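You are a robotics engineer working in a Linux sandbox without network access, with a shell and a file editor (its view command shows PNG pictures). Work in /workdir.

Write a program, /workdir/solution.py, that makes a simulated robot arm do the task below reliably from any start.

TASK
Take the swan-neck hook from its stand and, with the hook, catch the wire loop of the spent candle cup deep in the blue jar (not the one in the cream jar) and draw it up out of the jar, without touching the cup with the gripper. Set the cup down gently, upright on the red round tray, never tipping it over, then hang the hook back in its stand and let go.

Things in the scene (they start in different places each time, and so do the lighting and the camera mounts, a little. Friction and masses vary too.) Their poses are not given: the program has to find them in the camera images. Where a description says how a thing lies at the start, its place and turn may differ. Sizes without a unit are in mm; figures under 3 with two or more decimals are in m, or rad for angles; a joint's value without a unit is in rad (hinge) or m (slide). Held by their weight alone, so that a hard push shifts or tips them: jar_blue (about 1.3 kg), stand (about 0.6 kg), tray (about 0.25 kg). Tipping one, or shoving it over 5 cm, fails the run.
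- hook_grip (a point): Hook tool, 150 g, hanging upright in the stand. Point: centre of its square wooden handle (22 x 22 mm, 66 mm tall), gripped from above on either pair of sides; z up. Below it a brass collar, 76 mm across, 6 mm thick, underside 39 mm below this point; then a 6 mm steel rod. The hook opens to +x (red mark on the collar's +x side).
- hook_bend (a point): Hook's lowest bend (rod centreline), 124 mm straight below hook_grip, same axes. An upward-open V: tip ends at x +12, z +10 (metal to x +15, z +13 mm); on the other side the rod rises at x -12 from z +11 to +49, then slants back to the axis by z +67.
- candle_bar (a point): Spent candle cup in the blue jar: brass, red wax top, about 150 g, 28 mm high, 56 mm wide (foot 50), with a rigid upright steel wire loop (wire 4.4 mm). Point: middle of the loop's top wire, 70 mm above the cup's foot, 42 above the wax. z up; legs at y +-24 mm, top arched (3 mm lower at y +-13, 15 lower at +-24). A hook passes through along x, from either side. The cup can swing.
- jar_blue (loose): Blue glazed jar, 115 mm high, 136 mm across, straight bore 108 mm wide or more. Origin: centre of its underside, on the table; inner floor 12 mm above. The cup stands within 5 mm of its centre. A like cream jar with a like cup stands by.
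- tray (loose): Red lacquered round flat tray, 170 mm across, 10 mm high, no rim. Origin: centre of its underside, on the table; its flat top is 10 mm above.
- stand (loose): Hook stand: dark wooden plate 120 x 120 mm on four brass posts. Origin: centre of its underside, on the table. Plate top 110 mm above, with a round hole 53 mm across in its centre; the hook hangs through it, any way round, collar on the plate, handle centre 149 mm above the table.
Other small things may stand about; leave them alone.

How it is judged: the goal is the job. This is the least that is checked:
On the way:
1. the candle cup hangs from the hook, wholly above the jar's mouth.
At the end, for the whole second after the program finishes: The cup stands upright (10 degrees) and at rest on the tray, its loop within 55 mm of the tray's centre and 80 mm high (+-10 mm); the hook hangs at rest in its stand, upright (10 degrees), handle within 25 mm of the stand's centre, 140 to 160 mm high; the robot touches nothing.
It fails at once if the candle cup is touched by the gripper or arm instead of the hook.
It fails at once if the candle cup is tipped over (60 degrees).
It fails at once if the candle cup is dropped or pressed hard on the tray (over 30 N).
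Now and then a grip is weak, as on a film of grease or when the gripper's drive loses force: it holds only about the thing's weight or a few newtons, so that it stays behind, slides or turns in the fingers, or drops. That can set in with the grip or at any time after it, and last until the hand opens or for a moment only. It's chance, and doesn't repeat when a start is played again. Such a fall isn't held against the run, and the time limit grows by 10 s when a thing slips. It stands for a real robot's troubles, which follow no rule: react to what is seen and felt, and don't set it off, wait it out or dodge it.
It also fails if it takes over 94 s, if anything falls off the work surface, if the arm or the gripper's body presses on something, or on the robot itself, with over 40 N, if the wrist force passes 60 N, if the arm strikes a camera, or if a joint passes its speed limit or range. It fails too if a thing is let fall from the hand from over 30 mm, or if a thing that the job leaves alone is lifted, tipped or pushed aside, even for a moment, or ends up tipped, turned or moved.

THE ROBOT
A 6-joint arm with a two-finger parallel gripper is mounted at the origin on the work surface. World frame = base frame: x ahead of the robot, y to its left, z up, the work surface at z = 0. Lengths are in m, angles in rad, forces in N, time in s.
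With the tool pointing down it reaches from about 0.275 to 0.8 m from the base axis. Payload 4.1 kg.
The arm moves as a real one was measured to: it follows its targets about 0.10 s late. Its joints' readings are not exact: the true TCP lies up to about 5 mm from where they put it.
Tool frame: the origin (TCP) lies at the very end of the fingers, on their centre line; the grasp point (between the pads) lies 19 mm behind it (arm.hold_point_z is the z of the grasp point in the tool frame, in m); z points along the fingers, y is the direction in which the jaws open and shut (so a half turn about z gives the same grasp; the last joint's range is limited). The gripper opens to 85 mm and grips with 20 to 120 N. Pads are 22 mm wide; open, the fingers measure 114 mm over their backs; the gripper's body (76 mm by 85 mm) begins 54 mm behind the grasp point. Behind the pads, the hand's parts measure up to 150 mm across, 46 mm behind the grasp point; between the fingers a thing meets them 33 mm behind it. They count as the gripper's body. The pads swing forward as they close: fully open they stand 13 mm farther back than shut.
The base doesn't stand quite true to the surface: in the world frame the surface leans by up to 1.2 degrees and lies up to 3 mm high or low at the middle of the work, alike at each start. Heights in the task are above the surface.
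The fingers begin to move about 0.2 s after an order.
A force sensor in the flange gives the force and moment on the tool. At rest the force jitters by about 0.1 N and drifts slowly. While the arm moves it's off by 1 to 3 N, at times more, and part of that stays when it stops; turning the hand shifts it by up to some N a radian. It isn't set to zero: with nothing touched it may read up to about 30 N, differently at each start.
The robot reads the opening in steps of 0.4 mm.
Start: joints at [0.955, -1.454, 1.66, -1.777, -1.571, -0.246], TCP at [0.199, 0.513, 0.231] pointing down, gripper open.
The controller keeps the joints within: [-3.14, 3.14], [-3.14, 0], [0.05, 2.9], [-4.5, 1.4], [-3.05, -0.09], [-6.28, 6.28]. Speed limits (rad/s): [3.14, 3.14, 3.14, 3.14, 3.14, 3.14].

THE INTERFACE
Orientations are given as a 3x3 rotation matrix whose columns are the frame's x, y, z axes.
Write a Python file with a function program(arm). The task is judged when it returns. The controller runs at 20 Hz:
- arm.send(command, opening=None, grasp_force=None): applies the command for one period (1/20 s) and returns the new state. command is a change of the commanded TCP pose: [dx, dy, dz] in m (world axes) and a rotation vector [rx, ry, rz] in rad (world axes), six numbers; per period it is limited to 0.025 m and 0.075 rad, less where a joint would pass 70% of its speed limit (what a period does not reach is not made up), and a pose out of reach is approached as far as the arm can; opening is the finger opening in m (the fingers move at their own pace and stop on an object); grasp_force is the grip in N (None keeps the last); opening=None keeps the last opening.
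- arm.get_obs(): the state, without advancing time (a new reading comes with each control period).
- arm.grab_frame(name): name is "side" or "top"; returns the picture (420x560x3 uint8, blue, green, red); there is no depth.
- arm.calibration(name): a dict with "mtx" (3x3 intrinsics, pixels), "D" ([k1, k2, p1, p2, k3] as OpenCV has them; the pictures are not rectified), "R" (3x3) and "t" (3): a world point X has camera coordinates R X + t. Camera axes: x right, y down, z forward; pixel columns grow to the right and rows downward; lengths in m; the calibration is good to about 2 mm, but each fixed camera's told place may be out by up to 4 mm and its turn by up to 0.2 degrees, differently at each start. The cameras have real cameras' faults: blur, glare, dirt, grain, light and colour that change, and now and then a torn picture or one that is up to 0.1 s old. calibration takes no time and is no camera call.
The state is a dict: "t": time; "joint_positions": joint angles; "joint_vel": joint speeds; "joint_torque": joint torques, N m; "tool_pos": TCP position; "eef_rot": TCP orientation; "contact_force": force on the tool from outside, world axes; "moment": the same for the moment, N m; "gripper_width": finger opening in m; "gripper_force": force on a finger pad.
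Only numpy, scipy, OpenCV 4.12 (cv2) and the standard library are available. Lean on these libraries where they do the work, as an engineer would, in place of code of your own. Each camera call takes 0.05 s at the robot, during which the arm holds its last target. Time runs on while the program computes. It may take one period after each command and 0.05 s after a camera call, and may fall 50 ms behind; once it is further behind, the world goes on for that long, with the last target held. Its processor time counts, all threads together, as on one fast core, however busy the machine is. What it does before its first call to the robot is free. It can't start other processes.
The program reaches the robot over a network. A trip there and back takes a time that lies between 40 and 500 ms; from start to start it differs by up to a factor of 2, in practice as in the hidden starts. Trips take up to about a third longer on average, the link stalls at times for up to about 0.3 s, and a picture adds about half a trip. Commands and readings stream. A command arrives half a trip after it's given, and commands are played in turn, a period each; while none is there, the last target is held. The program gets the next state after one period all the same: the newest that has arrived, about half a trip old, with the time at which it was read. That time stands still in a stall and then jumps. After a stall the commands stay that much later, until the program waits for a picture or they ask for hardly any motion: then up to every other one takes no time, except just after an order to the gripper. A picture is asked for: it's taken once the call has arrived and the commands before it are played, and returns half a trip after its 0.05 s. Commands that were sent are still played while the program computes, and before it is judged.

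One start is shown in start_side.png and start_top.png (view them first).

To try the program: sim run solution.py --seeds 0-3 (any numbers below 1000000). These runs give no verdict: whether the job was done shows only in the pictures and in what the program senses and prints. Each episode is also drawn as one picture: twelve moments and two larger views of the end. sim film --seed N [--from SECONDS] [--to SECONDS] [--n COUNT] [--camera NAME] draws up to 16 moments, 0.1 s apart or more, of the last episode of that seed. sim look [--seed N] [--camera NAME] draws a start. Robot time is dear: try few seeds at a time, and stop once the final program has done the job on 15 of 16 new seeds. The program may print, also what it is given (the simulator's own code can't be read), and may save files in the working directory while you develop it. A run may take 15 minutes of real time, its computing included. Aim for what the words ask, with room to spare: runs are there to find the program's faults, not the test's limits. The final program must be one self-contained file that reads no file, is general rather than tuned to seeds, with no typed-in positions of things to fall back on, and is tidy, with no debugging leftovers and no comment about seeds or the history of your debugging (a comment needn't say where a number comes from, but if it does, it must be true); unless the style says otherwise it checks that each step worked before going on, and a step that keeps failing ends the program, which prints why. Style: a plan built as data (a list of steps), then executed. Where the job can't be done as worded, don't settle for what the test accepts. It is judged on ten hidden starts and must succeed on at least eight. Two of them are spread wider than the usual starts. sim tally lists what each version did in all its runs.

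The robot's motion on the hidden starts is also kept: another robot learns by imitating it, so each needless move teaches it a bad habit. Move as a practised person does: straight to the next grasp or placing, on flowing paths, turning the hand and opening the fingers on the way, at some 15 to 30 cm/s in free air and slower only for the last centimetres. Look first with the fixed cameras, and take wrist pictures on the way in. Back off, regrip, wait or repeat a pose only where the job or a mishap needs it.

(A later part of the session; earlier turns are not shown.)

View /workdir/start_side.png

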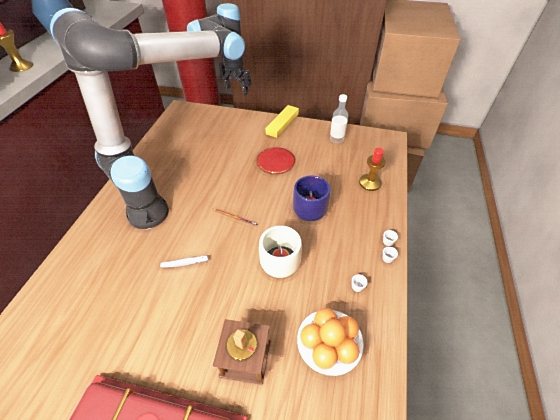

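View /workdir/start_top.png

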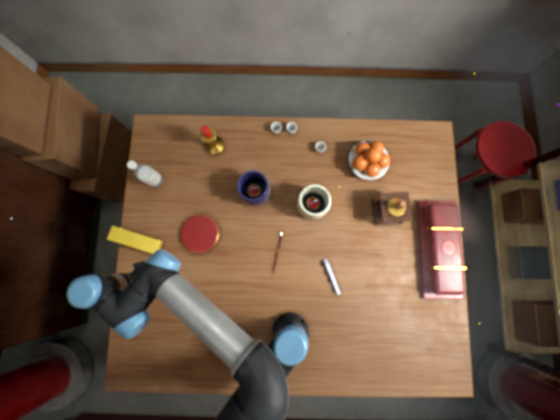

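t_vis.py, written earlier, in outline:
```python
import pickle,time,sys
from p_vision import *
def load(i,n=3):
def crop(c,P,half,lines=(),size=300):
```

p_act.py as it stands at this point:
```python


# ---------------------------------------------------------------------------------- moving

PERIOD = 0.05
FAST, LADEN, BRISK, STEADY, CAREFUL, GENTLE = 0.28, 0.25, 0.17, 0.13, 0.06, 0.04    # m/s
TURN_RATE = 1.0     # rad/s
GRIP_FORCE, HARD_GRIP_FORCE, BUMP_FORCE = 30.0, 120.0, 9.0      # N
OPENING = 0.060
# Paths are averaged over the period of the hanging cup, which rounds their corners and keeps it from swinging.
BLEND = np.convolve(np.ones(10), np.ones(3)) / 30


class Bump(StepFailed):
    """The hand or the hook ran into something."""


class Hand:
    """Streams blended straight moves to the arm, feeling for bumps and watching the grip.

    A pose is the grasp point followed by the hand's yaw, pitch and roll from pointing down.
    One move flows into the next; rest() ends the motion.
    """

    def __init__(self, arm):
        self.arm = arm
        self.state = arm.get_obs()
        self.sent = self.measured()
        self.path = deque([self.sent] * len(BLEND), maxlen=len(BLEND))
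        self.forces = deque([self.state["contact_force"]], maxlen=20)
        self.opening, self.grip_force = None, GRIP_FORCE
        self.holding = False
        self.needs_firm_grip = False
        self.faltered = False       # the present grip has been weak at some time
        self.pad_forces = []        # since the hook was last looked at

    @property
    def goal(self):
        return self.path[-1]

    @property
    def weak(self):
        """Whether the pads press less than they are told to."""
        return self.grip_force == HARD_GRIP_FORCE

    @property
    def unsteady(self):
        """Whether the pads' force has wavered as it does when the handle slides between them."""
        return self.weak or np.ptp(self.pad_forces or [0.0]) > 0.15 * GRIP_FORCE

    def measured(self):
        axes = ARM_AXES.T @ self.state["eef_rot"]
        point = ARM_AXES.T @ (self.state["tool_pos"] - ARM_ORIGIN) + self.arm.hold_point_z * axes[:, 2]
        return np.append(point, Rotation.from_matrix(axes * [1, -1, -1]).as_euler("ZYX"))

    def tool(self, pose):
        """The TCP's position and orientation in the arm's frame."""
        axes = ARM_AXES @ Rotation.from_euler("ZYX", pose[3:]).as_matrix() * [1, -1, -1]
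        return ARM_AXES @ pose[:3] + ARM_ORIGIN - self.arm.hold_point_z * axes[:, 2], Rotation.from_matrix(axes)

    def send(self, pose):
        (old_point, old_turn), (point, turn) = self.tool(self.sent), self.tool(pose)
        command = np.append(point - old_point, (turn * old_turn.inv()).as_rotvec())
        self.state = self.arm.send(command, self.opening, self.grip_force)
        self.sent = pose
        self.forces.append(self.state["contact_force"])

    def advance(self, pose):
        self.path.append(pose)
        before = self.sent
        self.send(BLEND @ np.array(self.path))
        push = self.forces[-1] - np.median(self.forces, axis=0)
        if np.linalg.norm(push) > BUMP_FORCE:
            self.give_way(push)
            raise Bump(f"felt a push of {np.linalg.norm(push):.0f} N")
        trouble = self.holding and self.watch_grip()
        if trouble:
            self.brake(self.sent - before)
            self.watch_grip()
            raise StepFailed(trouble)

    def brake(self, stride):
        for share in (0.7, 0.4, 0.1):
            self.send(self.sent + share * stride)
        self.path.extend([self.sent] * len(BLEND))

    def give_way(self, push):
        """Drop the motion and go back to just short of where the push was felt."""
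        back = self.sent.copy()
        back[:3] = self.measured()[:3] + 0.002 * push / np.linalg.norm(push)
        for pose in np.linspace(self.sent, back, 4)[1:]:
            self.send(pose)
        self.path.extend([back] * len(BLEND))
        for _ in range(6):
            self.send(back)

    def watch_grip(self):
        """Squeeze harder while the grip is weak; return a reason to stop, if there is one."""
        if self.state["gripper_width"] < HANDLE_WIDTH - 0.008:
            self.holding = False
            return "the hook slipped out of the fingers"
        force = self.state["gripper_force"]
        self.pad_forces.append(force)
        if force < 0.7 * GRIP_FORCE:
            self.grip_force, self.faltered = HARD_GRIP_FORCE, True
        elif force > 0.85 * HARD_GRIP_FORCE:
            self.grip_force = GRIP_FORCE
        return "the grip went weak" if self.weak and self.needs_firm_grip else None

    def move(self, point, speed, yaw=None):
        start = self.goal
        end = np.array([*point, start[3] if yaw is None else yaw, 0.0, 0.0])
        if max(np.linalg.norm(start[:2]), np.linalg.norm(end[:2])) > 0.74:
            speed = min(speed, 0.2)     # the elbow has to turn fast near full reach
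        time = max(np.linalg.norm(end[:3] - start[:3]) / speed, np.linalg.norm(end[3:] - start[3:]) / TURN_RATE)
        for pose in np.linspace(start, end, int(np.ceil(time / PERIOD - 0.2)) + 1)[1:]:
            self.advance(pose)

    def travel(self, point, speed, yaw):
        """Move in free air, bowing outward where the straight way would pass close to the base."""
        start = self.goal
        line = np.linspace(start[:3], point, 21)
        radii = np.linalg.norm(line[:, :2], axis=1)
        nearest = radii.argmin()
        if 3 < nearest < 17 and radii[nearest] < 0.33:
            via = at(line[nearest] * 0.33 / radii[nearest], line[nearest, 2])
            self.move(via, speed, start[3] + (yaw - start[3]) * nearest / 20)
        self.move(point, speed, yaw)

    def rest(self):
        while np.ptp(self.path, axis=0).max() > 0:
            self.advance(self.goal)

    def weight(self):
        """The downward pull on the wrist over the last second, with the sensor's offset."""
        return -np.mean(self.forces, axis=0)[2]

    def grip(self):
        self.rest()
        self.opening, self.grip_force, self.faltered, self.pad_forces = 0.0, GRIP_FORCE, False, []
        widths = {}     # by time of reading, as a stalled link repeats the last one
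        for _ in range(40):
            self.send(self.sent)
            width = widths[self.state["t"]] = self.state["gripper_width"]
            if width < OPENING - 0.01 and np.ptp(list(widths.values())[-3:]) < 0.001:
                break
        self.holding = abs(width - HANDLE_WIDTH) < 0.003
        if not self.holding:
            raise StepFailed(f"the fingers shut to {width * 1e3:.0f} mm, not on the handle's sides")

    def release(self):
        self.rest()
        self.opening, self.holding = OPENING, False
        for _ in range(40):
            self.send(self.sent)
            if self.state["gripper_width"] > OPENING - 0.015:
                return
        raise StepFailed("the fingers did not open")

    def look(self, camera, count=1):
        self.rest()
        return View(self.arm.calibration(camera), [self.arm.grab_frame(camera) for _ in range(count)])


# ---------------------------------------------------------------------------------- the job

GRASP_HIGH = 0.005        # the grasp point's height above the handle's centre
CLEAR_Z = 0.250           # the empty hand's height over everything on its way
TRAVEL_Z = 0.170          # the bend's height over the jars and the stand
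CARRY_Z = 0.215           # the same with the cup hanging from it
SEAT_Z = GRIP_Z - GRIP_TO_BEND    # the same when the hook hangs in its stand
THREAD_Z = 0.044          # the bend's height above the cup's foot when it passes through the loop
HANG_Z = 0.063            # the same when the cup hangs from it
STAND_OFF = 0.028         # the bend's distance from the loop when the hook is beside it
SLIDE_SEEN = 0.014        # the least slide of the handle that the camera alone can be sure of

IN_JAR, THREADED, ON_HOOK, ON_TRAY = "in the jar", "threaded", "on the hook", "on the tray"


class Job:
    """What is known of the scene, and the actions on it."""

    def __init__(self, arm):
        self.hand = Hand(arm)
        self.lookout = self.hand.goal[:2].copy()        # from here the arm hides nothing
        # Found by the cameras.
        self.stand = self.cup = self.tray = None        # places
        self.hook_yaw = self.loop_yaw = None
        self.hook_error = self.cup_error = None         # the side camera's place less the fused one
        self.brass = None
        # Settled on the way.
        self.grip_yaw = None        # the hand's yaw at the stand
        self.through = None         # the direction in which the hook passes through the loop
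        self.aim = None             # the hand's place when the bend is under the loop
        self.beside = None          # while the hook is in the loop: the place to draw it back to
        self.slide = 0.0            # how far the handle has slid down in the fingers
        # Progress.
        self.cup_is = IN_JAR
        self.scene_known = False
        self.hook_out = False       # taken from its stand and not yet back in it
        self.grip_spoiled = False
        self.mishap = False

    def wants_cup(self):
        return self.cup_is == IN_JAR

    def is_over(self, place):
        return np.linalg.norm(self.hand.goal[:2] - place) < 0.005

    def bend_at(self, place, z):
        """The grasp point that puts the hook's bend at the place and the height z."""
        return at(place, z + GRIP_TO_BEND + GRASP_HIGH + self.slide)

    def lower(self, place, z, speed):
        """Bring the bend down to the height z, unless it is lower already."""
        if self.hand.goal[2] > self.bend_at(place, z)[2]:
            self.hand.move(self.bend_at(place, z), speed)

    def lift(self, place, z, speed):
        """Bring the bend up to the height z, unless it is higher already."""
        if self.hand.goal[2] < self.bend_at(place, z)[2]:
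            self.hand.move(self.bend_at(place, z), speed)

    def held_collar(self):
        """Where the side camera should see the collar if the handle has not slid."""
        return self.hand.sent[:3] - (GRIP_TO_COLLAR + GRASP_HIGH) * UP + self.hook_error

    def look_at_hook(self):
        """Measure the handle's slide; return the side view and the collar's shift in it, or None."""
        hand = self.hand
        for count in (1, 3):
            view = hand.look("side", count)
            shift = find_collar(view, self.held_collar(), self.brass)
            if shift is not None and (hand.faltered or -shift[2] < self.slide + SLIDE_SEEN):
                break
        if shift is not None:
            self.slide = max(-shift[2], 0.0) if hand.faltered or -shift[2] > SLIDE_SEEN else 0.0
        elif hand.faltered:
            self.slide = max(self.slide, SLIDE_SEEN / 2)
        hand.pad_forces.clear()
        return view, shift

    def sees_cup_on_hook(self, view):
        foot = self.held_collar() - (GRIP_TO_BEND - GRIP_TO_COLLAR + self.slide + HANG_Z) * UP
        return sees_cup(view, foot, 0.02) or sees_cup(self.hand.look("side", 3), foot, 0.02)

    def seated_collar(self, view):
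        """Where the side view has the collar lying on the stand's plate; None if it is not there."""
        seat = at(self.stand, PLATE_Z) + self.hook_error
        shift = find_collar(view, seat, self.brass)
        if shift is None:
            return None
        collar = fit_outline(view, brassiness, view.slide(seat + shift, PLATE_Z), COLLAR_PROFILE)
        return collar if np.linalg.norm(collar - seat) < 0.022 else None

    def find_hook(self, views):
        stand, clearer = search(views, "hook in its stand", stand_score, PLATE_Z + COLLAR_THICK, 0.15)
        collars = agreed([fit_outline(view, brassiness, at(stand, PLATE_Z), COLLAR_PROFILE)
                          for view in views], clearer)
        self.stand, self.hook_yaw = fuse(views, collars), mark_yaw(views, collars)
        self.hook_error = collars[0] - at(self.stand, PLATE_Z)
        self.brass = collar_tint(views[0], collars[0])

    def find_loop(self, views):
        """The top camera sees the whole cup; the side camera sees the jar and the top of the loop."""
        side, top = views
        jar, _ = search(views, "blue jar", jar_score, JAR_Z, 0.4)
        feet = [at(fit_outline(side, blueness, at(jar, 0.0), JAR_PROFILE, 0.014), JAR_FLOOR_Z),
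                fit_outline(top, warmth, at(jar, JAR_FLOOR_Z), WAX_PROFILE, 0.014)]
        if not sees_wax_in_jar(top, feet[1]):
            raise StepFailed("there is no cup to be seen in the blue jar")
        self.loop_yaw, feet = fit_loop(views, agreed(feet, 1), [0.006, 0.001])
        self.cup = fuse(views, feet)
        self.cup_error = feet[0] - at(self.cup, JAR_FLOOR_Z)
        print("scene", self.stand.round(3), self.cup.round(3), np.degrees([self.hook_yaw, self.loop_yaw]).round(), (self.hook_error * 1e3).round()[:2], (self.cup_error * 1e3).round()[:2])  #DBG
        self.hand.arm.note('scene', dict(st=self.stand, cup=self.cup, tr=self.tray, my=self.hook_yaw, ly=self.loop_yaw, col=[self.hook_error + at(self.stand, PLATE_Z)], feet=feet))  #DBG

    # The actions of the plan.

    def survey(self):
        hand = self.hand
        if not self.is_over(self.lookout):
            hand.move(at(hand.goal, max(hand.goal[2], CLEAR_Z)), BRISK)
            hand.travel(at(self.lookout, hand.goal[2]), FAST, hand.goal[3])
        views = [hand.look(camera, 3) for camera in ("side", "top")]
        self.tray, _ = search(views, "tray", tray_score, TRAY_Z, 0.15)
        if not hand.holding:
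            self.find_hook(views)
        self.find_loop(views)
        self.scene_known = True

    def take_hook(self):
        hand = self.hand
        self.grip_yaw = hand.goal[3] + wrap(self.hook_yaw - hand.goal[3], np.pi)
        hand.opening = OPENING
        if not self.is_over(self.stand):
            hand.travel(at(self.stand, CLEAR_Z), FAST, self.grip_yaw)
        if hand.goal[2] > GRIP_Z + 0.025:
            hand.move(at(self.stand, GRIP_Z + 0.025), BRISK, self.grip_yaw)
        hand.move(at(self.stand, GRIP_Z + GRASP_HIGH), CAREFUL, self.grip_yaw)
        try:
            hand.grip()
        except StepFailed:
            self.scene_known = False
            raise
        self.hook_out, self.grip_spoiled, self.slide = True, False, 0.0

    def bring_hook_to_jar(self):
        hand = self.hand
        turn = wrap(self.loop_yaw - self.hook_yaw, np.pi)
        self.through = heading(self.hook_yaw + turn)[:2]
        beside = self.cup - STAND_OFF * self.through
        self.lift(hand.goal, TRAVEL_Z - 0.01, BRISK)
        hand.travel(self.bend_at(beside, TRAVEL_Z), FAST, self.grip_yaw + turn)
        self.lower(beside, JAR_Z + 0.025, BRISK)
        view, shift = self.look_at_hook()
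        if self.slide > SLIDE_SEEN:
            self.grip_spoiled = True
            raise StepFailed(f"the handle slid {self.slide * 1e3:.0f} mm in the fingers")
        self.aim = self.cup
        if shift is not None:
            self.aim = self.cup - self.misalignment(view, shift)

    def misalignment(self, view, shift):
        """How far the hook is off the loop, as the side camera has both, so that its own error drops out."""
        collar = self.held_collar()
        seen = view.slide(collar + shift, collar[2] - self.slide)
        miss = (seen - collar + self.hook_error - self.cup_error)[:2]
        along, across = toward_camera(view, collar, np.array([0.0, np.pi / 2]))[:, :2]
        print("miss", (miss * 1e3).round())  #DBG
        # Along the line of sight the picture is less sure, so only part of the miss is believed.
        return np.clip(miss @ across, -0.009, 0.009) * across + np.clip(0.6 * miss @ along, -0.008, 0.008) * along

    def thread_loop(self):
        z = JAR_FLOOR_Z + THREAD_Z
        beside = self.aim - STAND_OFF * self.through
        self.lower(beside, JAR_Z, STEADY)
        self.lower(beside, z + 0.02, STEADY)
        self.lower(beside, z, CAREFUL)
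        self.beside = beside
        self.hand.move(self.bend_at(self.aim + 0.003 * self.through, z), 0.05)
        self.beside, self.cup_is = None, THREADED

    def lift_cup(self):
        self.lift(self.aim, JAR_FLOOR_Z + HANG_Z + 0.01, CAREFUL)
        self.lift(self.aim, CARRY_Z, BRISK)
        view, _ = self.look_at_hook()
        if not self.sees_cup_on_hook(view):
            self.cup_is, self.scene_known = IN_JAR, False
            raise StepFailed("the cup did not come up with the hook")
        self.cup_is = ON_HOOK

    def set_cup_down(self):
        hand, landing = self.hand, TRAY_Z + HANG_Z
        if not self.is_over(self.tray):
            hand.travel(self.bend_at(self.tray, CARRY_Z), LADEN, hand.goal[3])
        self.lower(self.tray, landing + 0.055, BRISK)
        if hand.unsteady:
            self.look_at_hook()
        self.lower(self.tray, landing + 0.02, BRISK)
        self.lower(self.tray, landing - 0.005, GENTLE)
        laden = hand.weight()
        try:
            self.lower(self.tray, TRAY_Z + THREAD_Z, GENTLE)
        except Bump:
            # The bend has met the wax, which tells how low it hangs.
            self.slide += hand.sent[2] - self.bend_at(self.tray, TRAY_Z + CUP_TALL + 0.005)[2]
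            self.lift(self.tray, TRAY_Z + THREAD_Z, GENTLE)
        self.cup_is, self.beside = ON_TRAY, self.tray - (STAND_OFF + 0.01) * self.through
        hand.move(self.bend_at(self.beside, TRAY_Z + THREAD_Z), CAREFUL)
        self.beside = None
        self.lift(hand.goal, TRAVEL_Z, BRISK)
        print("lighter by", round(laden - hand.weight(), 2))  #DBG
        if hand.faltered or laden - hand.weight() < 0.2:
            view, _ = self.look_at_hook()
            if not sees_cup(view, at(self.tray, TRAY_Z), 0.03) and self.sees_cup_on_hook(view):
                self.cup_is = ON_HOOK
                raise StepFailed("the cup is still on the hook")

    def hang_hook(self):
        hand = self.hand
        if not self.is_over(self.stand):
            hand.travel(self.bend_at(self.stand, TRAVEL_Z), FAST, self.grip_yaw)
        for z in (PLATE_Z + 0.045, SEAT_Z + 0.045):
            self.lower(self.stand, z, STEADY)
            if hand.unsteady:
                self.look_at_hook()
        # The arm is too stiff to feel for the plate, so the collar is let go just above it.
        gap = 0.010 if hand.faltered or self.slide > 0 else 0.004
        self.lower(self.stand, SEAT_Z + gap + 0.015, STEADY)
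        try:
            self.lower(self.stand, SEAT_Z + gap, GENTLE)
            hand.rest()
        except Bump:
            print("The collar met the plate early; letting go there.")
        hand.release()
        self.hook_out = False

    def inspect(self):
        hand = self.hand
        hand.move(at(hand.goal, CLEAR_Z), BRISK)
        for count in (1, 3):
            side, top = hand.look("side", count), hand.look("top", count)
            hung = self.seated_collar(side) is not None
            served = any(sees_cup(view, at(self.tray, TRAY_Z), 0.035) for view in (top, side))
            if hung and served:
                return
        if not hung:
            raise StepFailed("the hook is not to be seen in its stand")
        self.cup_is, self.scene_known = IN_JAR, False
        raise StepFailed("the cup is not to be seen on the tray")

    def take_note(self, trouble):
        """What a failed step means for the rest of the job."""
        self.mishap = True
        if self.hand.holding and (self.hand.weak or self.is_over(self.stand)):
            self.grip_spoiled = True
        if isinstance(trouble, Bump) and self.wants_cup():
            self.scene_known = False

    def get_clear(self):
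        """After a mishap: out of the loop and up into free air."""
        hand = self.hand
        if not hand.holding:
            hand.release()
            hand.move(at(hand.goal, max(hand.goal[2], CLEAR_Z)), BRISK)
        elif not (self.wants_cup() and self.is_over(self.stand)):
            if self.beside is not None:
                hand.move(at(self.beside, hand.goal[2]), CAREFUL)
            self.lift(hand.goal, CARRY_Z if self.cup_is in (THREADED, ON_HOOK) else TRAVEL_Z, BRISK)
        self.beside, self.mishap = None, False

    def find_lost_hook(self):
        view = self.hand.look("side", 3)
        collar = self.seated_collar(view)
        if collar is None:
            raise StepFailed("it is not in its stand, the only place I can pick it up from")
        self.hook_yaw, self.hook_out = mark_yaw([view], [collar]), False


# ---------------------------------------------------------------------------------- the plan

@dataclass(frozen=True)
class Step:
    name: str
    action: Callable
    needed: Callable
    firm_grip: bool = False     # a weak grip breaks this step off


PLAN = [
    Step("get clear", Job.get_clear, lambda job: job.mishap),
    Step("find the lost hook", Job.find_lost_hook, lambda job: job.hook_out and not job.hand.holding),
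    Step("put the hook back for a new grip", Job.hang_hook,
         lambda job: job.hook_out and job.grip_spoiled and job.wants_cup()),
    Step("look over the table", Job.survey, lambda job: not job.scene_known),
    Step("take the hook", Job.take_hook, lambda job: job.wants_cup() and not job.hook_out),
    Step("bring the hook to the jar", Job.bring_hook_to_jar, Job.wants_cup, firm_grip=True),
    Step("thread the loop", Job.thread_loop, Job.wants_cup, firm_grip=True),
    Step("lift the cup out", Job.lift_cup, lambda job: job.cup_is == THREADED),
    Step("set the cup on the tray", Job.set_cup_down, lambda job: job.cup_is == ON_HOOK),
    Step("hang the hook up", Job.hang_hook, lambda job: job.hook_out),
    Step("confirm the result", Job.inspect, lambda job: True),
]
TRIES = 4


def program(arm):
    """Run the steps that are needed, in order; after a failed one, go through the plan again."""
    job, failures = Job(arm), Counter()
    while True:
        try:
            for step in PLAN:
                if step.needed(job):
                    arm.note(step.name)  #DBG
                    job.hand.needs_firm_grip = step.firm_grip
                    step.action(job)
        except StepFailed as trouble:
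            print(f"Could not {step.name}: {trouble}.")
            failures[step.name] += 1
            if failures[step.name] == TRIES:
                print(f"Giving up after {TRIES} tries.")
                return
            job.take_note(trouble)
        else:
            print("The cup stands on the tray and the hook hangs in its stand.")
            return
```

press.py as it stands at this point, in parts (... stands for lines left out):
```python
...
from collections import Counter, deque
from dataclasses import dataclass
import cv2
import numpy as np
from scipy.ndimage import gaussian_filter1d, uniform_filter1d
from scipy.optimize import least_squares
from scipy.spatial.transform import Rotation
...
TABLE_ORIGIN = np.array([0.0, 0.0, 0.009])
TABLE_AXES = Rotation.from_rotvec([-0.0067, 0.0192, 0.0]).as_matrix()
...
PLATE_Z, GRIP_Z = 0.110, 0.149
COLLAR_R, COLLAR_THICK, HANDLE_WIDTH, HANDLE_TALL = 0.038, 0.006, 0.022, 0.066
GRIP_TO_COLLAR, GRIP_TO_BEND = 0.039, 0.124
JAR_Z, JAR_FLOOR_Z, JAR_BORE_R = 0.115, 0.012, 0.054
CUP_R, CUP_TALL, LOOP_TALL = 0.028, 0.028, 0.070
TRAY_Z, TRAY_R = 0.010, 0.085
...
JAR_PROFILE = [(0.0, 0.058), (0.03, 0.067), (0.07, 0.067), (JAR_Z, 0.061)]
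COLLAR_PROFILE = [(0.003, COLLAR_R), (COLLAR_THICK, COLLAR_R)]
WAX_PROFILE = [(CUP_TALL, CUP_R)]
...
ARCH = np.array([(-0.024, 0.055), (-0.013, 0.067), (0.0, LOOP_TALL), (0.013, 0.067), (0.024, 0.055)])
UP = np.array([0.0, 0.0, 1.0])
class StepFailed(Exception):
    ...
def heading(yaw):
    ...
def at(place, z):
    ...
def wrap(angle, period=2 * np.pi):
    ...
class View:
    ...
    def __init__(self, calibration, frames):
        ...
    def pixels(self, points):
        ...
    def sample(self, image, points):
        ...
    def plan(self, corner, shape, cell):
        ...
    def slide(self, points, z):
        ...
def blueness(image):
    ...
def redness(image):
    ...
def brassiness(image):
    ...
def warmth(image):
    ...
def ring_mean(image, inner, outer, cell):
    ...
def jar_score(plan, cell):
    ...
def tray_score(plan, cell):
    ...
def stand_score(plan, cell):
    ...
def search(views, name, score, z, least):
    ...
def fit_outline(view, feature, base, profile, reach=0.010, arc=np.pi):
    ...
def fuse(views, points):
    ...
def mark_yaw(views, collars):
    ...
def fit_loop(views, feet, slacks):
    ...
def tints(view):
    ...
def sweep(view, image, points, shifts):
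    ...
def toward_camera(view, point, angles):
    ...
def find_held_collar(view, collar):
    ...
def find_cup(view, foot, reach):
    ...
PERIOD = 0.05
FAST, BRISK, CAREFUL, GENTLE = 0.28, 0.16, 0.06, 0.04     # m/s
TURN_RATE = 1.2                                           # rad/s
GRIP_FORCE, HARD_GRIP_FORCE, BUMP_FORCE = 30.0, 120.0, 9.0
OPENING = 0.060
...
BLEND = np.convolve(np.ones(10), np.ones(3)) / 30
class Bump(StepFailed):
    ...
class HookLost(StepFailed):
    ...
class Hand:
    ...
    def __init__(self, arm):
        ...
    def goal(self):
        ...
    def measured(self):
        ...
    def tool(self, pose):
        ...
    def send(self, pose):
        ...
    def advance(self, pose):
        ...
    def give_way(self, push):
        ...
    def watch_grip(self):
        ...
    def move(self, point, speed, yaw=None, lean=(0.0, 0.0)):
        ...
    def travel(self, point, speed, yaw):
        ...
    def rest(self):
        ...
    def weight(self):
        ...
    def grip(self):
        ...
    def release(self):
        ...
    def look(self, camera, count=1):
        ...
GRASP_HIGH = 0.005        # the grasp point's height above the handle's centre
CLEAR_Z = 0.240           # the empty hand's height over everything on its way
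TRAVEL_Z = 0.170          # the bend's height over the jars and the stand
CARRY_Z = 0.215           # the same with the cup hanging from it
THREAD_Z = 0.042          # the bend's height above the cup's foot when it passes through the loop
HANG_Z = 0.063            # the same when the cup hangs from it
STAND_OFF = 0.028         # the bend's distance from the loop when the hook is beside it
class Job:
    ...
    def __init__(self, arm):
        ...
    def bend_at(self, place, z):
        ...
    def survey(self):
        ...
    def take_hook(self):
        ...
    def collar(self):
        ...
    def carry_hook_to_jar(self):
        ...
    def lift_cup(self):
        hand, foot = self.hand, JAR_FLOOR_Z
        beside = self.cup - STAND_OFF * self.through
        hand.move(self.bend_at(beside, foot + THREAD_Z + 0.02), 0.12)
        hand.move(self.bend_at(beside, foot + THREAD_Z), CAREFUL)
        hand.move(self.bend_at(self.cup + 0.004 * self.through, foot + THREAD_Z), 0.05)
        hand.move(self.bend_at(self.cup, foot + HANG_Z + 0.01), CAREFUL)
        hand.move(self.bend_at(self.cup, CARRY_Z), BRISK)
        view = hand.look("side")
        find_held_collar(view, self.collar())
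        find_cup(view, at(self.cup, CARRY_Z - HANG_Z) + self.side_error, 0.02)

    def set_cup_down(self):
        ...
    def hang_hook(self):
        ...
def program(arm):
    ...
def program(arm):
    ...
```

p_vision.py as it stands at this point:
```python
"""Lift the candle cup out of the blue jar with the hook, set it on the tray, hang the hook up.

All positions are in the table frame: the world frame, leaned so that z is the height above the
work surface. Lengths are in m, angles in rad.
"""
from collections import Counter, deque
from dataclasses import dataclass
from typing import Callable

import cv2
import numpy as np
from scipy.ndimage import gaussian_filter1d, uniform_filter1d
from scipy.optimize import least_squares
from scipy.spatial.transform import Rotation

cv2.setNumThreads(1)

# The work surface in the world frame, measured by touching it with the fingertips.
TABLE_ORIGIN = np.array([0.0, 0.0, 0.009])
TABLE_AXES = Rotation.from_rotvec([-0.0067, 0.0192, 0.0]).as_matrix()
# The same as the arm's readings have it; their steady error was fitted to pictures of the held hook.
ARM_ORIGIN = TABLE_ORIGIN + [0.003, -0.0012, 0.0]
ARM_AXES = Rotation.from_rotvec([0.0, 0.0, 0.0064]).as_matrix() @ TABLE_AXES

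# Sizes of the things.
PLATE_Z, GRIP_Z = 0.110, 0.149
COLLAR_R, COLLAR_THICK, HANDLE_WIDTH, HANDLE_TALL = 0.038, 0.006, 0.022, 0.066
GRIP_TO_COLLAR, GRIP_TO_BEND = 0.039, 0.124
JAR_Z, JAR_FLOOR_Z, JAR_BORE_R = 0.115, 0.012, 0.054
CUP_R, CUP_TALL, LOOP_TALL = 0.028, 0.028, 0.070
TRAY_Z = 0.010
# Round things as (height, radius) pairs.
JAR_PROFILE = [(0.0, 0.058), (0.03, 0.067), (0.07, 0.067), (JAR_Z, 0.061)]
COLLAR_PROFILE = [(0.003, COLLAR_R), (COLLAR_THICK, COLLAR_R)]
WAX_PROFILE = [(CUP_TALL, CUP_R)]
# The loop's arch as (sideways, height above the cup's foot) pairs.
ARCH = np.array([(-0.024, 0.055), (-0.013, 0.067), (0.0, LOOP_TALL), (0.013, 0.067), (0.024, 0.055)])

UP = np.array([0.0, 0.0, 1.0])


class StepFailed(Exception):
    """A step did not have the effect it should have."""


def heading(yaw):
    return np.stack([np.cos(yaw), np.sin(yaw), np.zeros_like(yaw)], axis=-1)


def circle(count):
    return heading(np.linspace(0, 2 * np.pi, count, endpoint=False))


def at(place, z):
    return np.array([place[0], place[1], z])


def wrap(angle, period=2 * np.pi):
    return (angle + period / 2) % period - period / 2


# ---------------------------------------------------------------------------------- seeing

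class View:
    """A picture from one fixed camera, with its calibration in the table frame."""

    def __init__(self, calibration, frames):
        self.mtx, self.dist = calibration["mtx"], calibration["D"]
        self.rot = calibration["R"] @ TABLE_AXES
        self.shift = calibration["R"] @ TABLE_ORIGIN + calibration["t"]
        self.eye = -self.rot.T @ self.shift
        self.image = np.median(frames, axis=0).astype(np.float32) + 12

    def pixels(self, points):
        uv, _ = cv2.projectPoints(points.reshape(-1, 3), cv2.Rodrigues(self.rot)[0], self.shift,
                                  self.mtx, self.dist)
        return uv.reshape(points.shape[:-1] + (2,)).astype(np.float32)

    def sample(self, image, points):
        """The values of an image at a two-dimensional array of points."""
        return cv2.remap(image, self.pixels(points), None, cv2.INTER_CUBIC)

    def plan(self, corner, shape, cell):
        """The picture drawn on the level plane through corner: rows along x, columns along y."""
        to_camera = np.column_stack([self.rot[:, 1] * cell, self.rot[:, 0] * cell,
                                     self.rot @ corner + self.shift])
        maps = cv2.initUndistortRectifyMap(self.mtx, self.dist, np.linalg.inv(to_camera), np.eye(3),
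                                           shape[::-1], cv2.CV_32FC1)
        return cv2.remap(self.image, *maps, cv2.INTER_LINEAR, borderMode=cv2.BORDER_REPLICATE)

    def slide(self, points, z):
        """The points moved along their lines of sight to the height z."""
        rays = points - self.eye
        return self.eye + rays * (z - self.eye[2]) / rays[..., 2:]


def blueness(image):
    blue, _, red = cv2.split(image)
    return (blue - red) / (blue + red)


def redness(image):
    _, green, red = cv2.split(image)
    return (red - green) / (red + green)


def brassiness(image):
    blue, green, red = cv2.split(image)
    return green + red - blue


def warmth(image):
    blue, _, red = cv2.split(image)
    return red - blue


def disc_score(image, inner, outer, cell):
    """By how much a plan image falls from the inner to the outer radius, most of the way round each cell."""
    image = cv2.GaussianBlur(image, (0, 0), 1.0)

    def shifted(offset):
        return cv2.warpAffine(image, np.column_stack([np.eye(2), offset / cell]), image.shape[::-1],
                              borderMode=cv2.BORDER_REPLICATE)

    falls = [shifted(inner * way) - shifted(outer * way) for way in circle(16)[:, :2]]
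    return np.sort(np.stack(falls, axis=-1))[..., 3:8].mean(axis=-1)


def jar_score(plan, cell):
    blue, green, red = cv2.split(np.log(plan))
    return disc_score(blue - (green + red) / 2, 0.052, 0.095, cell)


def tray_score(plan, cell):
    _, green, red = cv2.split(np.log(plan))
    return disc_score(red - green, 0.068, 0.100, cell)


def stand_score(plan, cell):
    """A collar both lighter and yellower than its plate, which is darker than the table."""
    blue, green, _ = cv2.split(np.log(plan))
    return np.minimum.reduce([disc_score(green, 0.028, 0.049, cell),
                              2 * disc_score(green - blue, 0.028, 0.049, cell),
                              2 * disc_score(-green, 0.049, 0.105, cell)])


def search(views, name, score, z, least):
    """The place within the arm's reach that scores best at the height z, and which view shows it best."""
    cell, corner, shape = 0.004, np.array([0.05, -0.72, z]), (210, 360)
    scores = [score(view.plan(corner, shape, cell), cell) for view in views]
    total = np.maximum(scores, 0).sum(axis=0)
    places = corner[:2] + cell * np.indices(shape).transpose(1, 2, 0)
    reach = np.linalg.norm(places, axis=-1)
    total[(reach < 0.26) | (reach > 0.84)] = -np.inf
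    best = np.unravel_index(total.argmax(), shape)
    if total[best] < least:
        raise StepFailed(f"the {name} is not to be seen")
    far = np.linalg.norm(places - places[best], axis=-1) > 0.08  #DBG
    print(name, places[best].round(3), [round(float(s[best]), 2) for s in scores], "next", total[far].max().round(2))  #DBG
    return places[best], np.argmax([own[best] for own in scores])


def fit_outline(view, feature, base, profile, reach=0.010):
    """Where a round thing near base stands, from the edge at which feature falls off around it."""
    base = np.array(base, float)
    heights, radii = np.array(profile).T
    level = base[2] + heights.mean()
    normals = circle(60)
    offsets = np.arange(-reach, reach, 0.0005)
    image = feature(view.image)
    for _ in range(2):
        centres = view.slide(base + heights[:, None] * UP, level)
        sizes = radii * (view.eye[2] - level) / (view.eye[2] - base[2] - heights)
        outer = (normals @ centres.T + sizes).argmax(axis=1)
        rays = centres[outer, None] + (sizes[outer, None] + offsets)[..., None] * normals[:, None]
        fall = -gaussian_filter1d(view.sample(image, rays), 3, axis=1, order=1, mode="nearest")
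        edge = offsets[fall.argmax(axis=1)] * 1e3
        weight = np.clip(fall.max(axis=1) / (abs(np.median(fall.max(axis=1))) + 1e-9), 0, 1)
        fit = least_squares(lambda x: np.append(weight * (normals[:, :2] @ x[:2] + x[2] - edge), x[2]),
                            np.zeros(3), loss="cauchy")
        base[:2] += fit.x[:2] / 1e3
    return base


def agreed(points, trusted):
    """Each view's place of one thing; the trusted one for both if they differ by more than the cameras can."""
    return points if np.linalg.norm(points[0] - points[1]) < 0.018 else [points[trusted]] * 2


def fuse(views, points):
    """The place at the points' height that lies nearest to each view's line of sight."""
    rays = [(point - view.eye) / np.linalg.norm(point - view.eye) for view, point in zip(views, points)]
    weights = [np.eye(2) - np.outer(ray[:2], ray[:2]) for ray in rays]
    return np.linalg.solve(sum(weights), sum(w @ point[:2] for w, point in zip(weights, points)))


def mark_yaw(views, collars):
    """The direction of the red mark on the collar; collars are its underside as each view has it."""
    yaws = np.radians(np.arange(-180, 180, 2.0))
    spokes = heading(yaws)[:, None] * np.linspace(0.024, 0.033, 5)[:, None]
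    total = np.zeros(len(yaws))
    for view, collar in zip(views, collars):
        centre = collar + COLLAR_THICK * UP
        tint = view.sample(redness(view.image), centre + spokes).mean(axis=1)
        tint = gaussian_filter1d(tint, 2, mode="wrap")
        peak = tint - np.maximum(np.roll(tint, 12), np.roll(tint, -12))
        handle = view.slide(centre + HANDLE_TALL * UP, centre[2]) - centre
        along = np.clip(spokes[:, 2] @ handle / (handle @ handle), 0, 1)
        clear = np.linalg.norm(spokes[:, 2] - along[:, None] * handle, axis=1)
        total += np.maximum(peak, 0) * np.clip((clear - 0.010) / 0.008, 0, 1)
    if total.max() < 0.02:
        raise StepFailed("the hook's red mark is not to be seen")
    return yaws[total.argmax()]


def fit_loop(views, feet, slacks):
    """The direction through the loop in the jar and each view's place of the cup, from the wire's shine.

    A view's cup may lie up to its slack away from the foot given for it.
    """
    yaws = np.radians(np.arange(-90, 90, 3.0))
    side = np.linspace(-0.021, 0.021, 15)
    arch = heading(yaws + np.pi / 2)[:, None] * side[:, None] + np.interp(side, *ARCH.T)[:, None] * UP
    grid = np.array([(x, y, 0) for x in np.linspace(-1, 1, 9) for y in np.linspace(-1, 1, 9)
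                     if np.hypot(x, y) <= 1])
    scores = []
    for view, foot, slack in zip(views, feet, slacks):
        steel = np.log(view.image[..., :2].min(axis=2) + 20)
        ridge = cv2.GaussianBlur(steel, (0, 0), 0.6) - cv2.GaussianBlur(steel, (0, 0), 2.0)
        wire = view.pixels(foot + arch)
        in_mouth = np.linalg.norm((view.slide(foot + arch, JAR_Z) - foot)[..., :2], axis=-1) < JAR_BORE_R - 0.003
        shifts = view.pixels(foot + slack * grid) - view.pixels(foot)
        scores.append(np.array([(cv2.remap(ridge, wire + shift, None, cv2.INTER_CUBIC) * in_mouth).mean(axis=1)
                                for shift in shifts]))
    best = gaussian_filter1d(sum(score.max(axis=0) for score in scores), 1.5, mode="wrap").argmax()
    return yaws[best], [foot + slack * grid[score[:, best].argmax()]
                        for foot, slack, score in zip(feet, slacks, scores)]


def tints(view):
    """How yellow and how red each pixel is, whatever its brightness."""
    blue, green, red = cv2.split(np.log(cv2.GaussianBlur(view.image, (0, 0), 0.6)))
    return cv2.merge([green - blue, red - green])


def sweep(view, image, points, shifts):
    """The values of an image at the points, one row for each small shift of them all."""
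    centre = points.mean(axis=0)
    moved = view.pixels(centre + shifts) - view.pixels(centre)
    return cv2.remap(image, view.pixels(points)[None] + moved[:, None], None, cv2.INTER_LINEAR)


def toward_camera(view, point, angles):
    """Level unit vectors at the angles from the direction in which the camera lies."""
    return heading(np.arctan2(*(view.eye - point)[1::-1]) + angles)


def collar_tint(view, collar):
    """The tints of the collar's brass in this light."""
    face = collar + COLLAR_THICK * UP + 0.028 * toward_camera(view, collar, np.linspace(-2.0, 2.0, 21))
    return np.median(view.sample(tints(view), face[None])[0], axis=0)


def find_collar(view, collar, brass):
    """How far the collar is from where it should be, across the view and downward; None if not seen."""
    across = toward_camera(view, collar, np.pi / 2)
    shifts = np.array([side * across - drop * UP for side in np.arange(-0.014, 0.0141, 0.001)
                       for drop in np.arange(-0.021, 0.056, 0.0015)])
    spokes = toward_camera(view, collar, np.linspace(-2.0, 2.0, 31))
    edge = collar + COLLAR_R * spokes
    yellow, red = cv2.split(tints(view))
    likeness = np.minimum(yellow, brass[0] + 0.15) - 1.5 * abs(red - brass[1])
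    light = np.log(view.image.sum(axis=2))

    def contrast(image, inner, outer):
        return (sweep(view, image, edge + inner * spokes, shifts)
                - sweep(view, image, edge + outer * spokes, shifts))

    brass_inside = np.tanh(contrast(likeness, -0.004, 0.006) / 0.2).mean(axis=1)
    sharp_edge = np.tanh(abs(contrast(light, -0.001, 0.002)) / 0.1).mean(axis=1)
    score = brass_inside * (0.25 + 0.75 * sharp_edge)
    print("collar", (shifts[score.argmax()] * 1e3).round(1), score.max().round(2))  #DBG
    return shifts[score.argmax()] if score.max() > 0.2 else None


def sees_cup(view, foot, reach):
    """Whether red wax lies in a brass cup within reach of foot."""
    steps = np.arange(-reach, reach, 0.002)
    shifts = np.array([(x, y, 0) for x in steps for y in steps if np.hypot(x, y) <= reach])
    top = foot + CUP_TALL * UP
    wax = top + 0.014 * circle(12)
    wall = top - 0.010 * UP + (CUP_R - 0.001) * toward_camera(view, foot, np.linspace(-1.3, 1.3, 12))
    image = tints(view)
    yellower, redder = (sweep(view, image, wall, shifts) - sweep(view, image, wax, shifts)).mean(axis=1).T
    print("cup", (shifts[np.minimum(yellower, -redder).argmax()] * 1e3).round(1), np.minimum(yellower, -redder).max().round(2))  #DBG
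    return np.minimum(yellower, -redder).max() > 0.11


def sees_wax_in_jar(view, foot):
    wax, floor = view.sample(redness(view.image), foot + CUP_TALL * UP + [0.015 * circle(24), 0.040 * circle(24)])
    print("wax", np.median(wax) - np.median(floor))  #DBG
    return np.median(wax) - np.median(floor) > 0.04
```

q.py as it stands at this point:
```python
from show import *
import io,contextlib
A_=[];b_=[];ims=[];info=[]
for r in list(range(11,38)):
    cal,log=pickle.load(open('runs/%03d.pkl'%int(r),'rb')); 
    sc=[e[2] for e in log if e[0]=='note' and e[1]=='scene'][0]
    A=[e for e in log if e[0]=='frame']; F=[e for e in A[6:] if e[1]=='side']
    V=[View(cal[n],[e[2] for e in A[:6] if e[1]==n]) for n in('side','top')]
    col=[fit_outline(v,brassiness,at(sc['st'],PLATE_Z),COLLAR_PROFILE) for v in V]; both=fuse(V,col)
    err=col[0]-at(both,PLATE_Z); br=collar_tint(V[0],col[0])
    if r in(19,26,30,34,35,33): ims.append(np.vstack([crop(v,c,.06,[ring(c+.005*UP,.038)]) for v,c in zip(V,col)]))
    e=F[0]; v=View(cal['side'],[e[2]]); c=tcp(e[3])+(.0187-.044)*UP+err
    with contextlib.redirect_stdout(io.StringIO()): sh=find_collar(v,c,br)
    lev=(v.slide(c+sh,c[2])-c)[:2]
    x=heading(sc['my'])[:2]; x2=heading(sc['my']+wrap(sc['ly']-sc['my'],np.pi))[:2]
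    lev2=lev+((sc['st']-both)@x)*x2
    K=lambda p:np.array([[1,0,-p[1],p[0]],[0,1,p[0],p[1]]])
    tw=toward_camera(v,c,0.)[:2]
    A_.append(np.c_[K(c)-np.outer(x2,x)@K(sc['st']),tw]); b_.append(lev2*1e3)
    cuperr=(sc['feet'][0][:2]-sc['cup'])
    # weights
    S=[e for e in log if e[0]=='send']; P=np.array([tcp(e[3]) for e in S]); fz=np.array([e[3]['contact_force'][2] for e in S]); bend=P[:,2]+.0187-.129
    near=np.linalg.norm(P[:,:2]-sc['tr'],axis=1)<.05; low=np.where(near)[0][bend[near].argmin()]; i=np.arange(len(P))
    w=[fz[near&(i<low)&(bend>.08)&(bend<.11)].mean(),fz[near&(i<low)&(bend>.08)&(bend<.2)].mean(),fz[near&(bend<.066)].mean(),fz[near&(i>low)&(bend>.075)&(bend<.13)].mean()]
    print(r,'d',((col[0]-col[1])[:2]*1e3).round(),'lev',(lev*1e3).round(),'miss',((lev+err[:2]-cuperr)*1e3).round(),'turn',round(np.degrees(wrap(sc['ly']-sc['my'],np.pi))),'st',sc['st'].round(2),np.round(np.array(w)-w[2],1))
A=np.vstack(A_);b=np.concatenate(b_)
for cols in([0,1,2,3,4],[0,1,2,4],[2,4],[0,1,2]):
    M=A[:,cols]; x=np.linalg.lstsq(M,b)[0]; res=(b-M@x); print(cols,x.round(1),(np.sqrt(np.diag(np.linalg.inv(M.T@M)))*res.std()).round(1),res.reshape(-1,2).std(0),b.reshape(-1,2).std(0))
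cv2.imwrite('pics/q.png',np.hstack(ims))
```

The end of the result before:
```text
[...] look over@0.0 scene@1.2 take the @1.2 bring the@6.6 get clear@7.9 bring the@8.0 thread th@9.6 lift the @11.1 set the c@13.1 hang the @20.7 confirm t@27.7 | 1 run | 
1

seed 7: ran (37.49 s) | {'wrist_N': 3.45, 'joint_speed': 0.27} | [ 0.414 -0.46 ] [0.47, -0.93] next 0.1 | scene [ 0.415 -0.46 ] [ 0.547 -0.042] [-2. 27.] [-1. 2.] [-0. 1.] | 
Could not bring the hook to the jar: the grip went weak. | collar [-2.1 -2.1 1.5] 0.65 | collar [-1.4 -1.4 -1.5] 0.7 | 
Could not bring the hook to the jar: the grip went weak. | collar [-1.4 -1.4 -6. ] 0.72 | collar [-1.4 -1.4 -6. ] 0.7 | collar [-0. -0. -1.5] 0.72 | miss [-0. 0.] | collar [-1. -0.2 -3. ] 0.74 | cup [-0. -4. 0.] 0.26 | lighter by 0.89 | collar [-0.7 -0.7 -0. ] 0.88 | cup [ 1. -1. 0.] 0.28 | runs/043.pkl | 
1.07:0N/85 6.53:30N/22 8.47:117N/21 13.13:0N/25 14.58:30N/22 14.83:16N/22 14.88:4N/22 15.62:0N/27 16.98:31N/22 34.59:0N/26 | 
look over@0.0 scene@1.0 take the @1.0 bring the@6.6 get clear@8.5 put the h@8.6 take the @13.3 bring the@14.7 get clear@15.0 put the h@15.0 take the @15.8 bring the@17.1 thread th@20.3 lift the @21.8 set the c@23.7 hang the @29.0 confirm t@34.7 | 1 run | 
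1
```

```bash
cd /workdir; python3 - <<'E'
s=open('p_act.py').read()
a='''            view, _ = self.look_at_hook()
            if not sees_cup(view, at(self.tray'''
assert a in s
s=s.replace(a,'''            view = hand.look("side")
            if not sees_cup(view, at(self.tray''')
open('p_act.py','w').write(s)
E
cat p_vision.py p_act.py | grep -v '#DBG' > turn.py; cat >> turn.py <<'E'
def program(arm):
    import pickle
    j=Job(arm); j.survey(); h=j.hand; out=[]
    for deg in (62,75,88,103,125):
        j.take_hook(); h.move(h.goal[:3]+.005*UP,.04); h.move(h.goal[:3],.04,h.goal[3]+np.radians(deg)-j.hook_yaw); h.release(); j.hook_yaw=np.radians(deg)
        h.move(at(h.goal,CLEAR_Z),BRISK); h.travel(at(j.lookout,CLEAR_Z),FAST,h.goal[3]); h.rest()
        out.append((deg,{n:(arm.calibration(n),[arm.grab_frame(n) for _ in range(3)]) for n in('side','top')}))
    pickle.dump(out,open('data/turn%d.pkl'%(j.stand[0]*100),'wb'))
E
sim run turn.py --seeds 13-14 | grep -v drawn
cat > q.py <<'E'
from t_vis import *
import glob,io,contextlib,p_vision
src=open('p_vision.py').read(); src=src[src.index('def mark_yaw'):src.index('def fit_loop')]
exec(src.replace("    return yaws[total.argmax()]","    return yaws[total.argmax()],total.max(),total[abs(wrap(yaws-yaws[total.argmax()]))>.5].max()").replace("< 0.02","< -1"))
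ims=[]
cases=[(d,[View(*f[n]) for n in('side','top')]) for p in sorted(glob.glob('data/turn*')) for d,f in pickle.load(open(p,'rb'))]+[('s%d'%i,load(i)) for i in range(16)]
for d,V in cases:
    with contextlib.redirect_stdout(io.StringIO()): st,k=search(V,'',stand_score,.116,.1)
    col=agreed([fit_outline(v,brassiness,at(st,PLATE_Z),COLLAR_PROFILE) for v in V],k); y,a,b=mark_yaw(V,col); print(d,round(np.degrees(y)),'%.3f %.3f'%(a,b),end=' | ')
    ims.append(np.vstack([crop(v,c+.01*UP,.055,size=190) for v,c in zip(V,col)]))
cv2.imwrite('pics/q.png',np.hstack(ims[:10]))
E
python3 q.py
```

View /workdir/pics/q.png

```text
seed 13: ran (38.13 s, 0.19 s of it while the program computed)
  peaks (forces smoothed over 0.04 s; joint_speed as a share of its limit): {'wrist_N': 2.83, 'joint_speed': 0.3}
seed 14: ran (45.28 s, 0.18 s of it while the program computed)
  peaks (forces smoothed over 0.04 s; joint_speed as a share of its limit): {'wrist_N': 1.97, 'joint_speed': 0.42}
2 run
62 62 0.076 0.012 | 75 74 0.037 0.009 | 88 170 0.014 0.013 | 103 -70 0.016 0.016 | 125 120 0.129 0.009 | 62 66 0.043 0.011 | 75 68 0.015 0.014 | 88 94 0.041 0.007 | 103 102 0.132 0.013 | 125 126 0.195 0.009 | s0 26 0.139 0.005 | s1 52 0.069 0.007 | s2 48 0.294 0.002 | s3 -6 0.285 0.023 | s4 8 0.284 0.010 | s5 36 0.378 0.002 | s6 -28 0.336 0.017 | s7 -2 0.182 0.067 | s8 -32 0.269 0.016 | s9 42 0.257 0.002 | s10 -4 0.108 0.040 | s11 14 0.119 0.015 | s12 0 0.350 0.005 | s13 26 0.238 0.014 | s14 -22 0.226 0.005 | s15 44 0.350 0.002 |
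```

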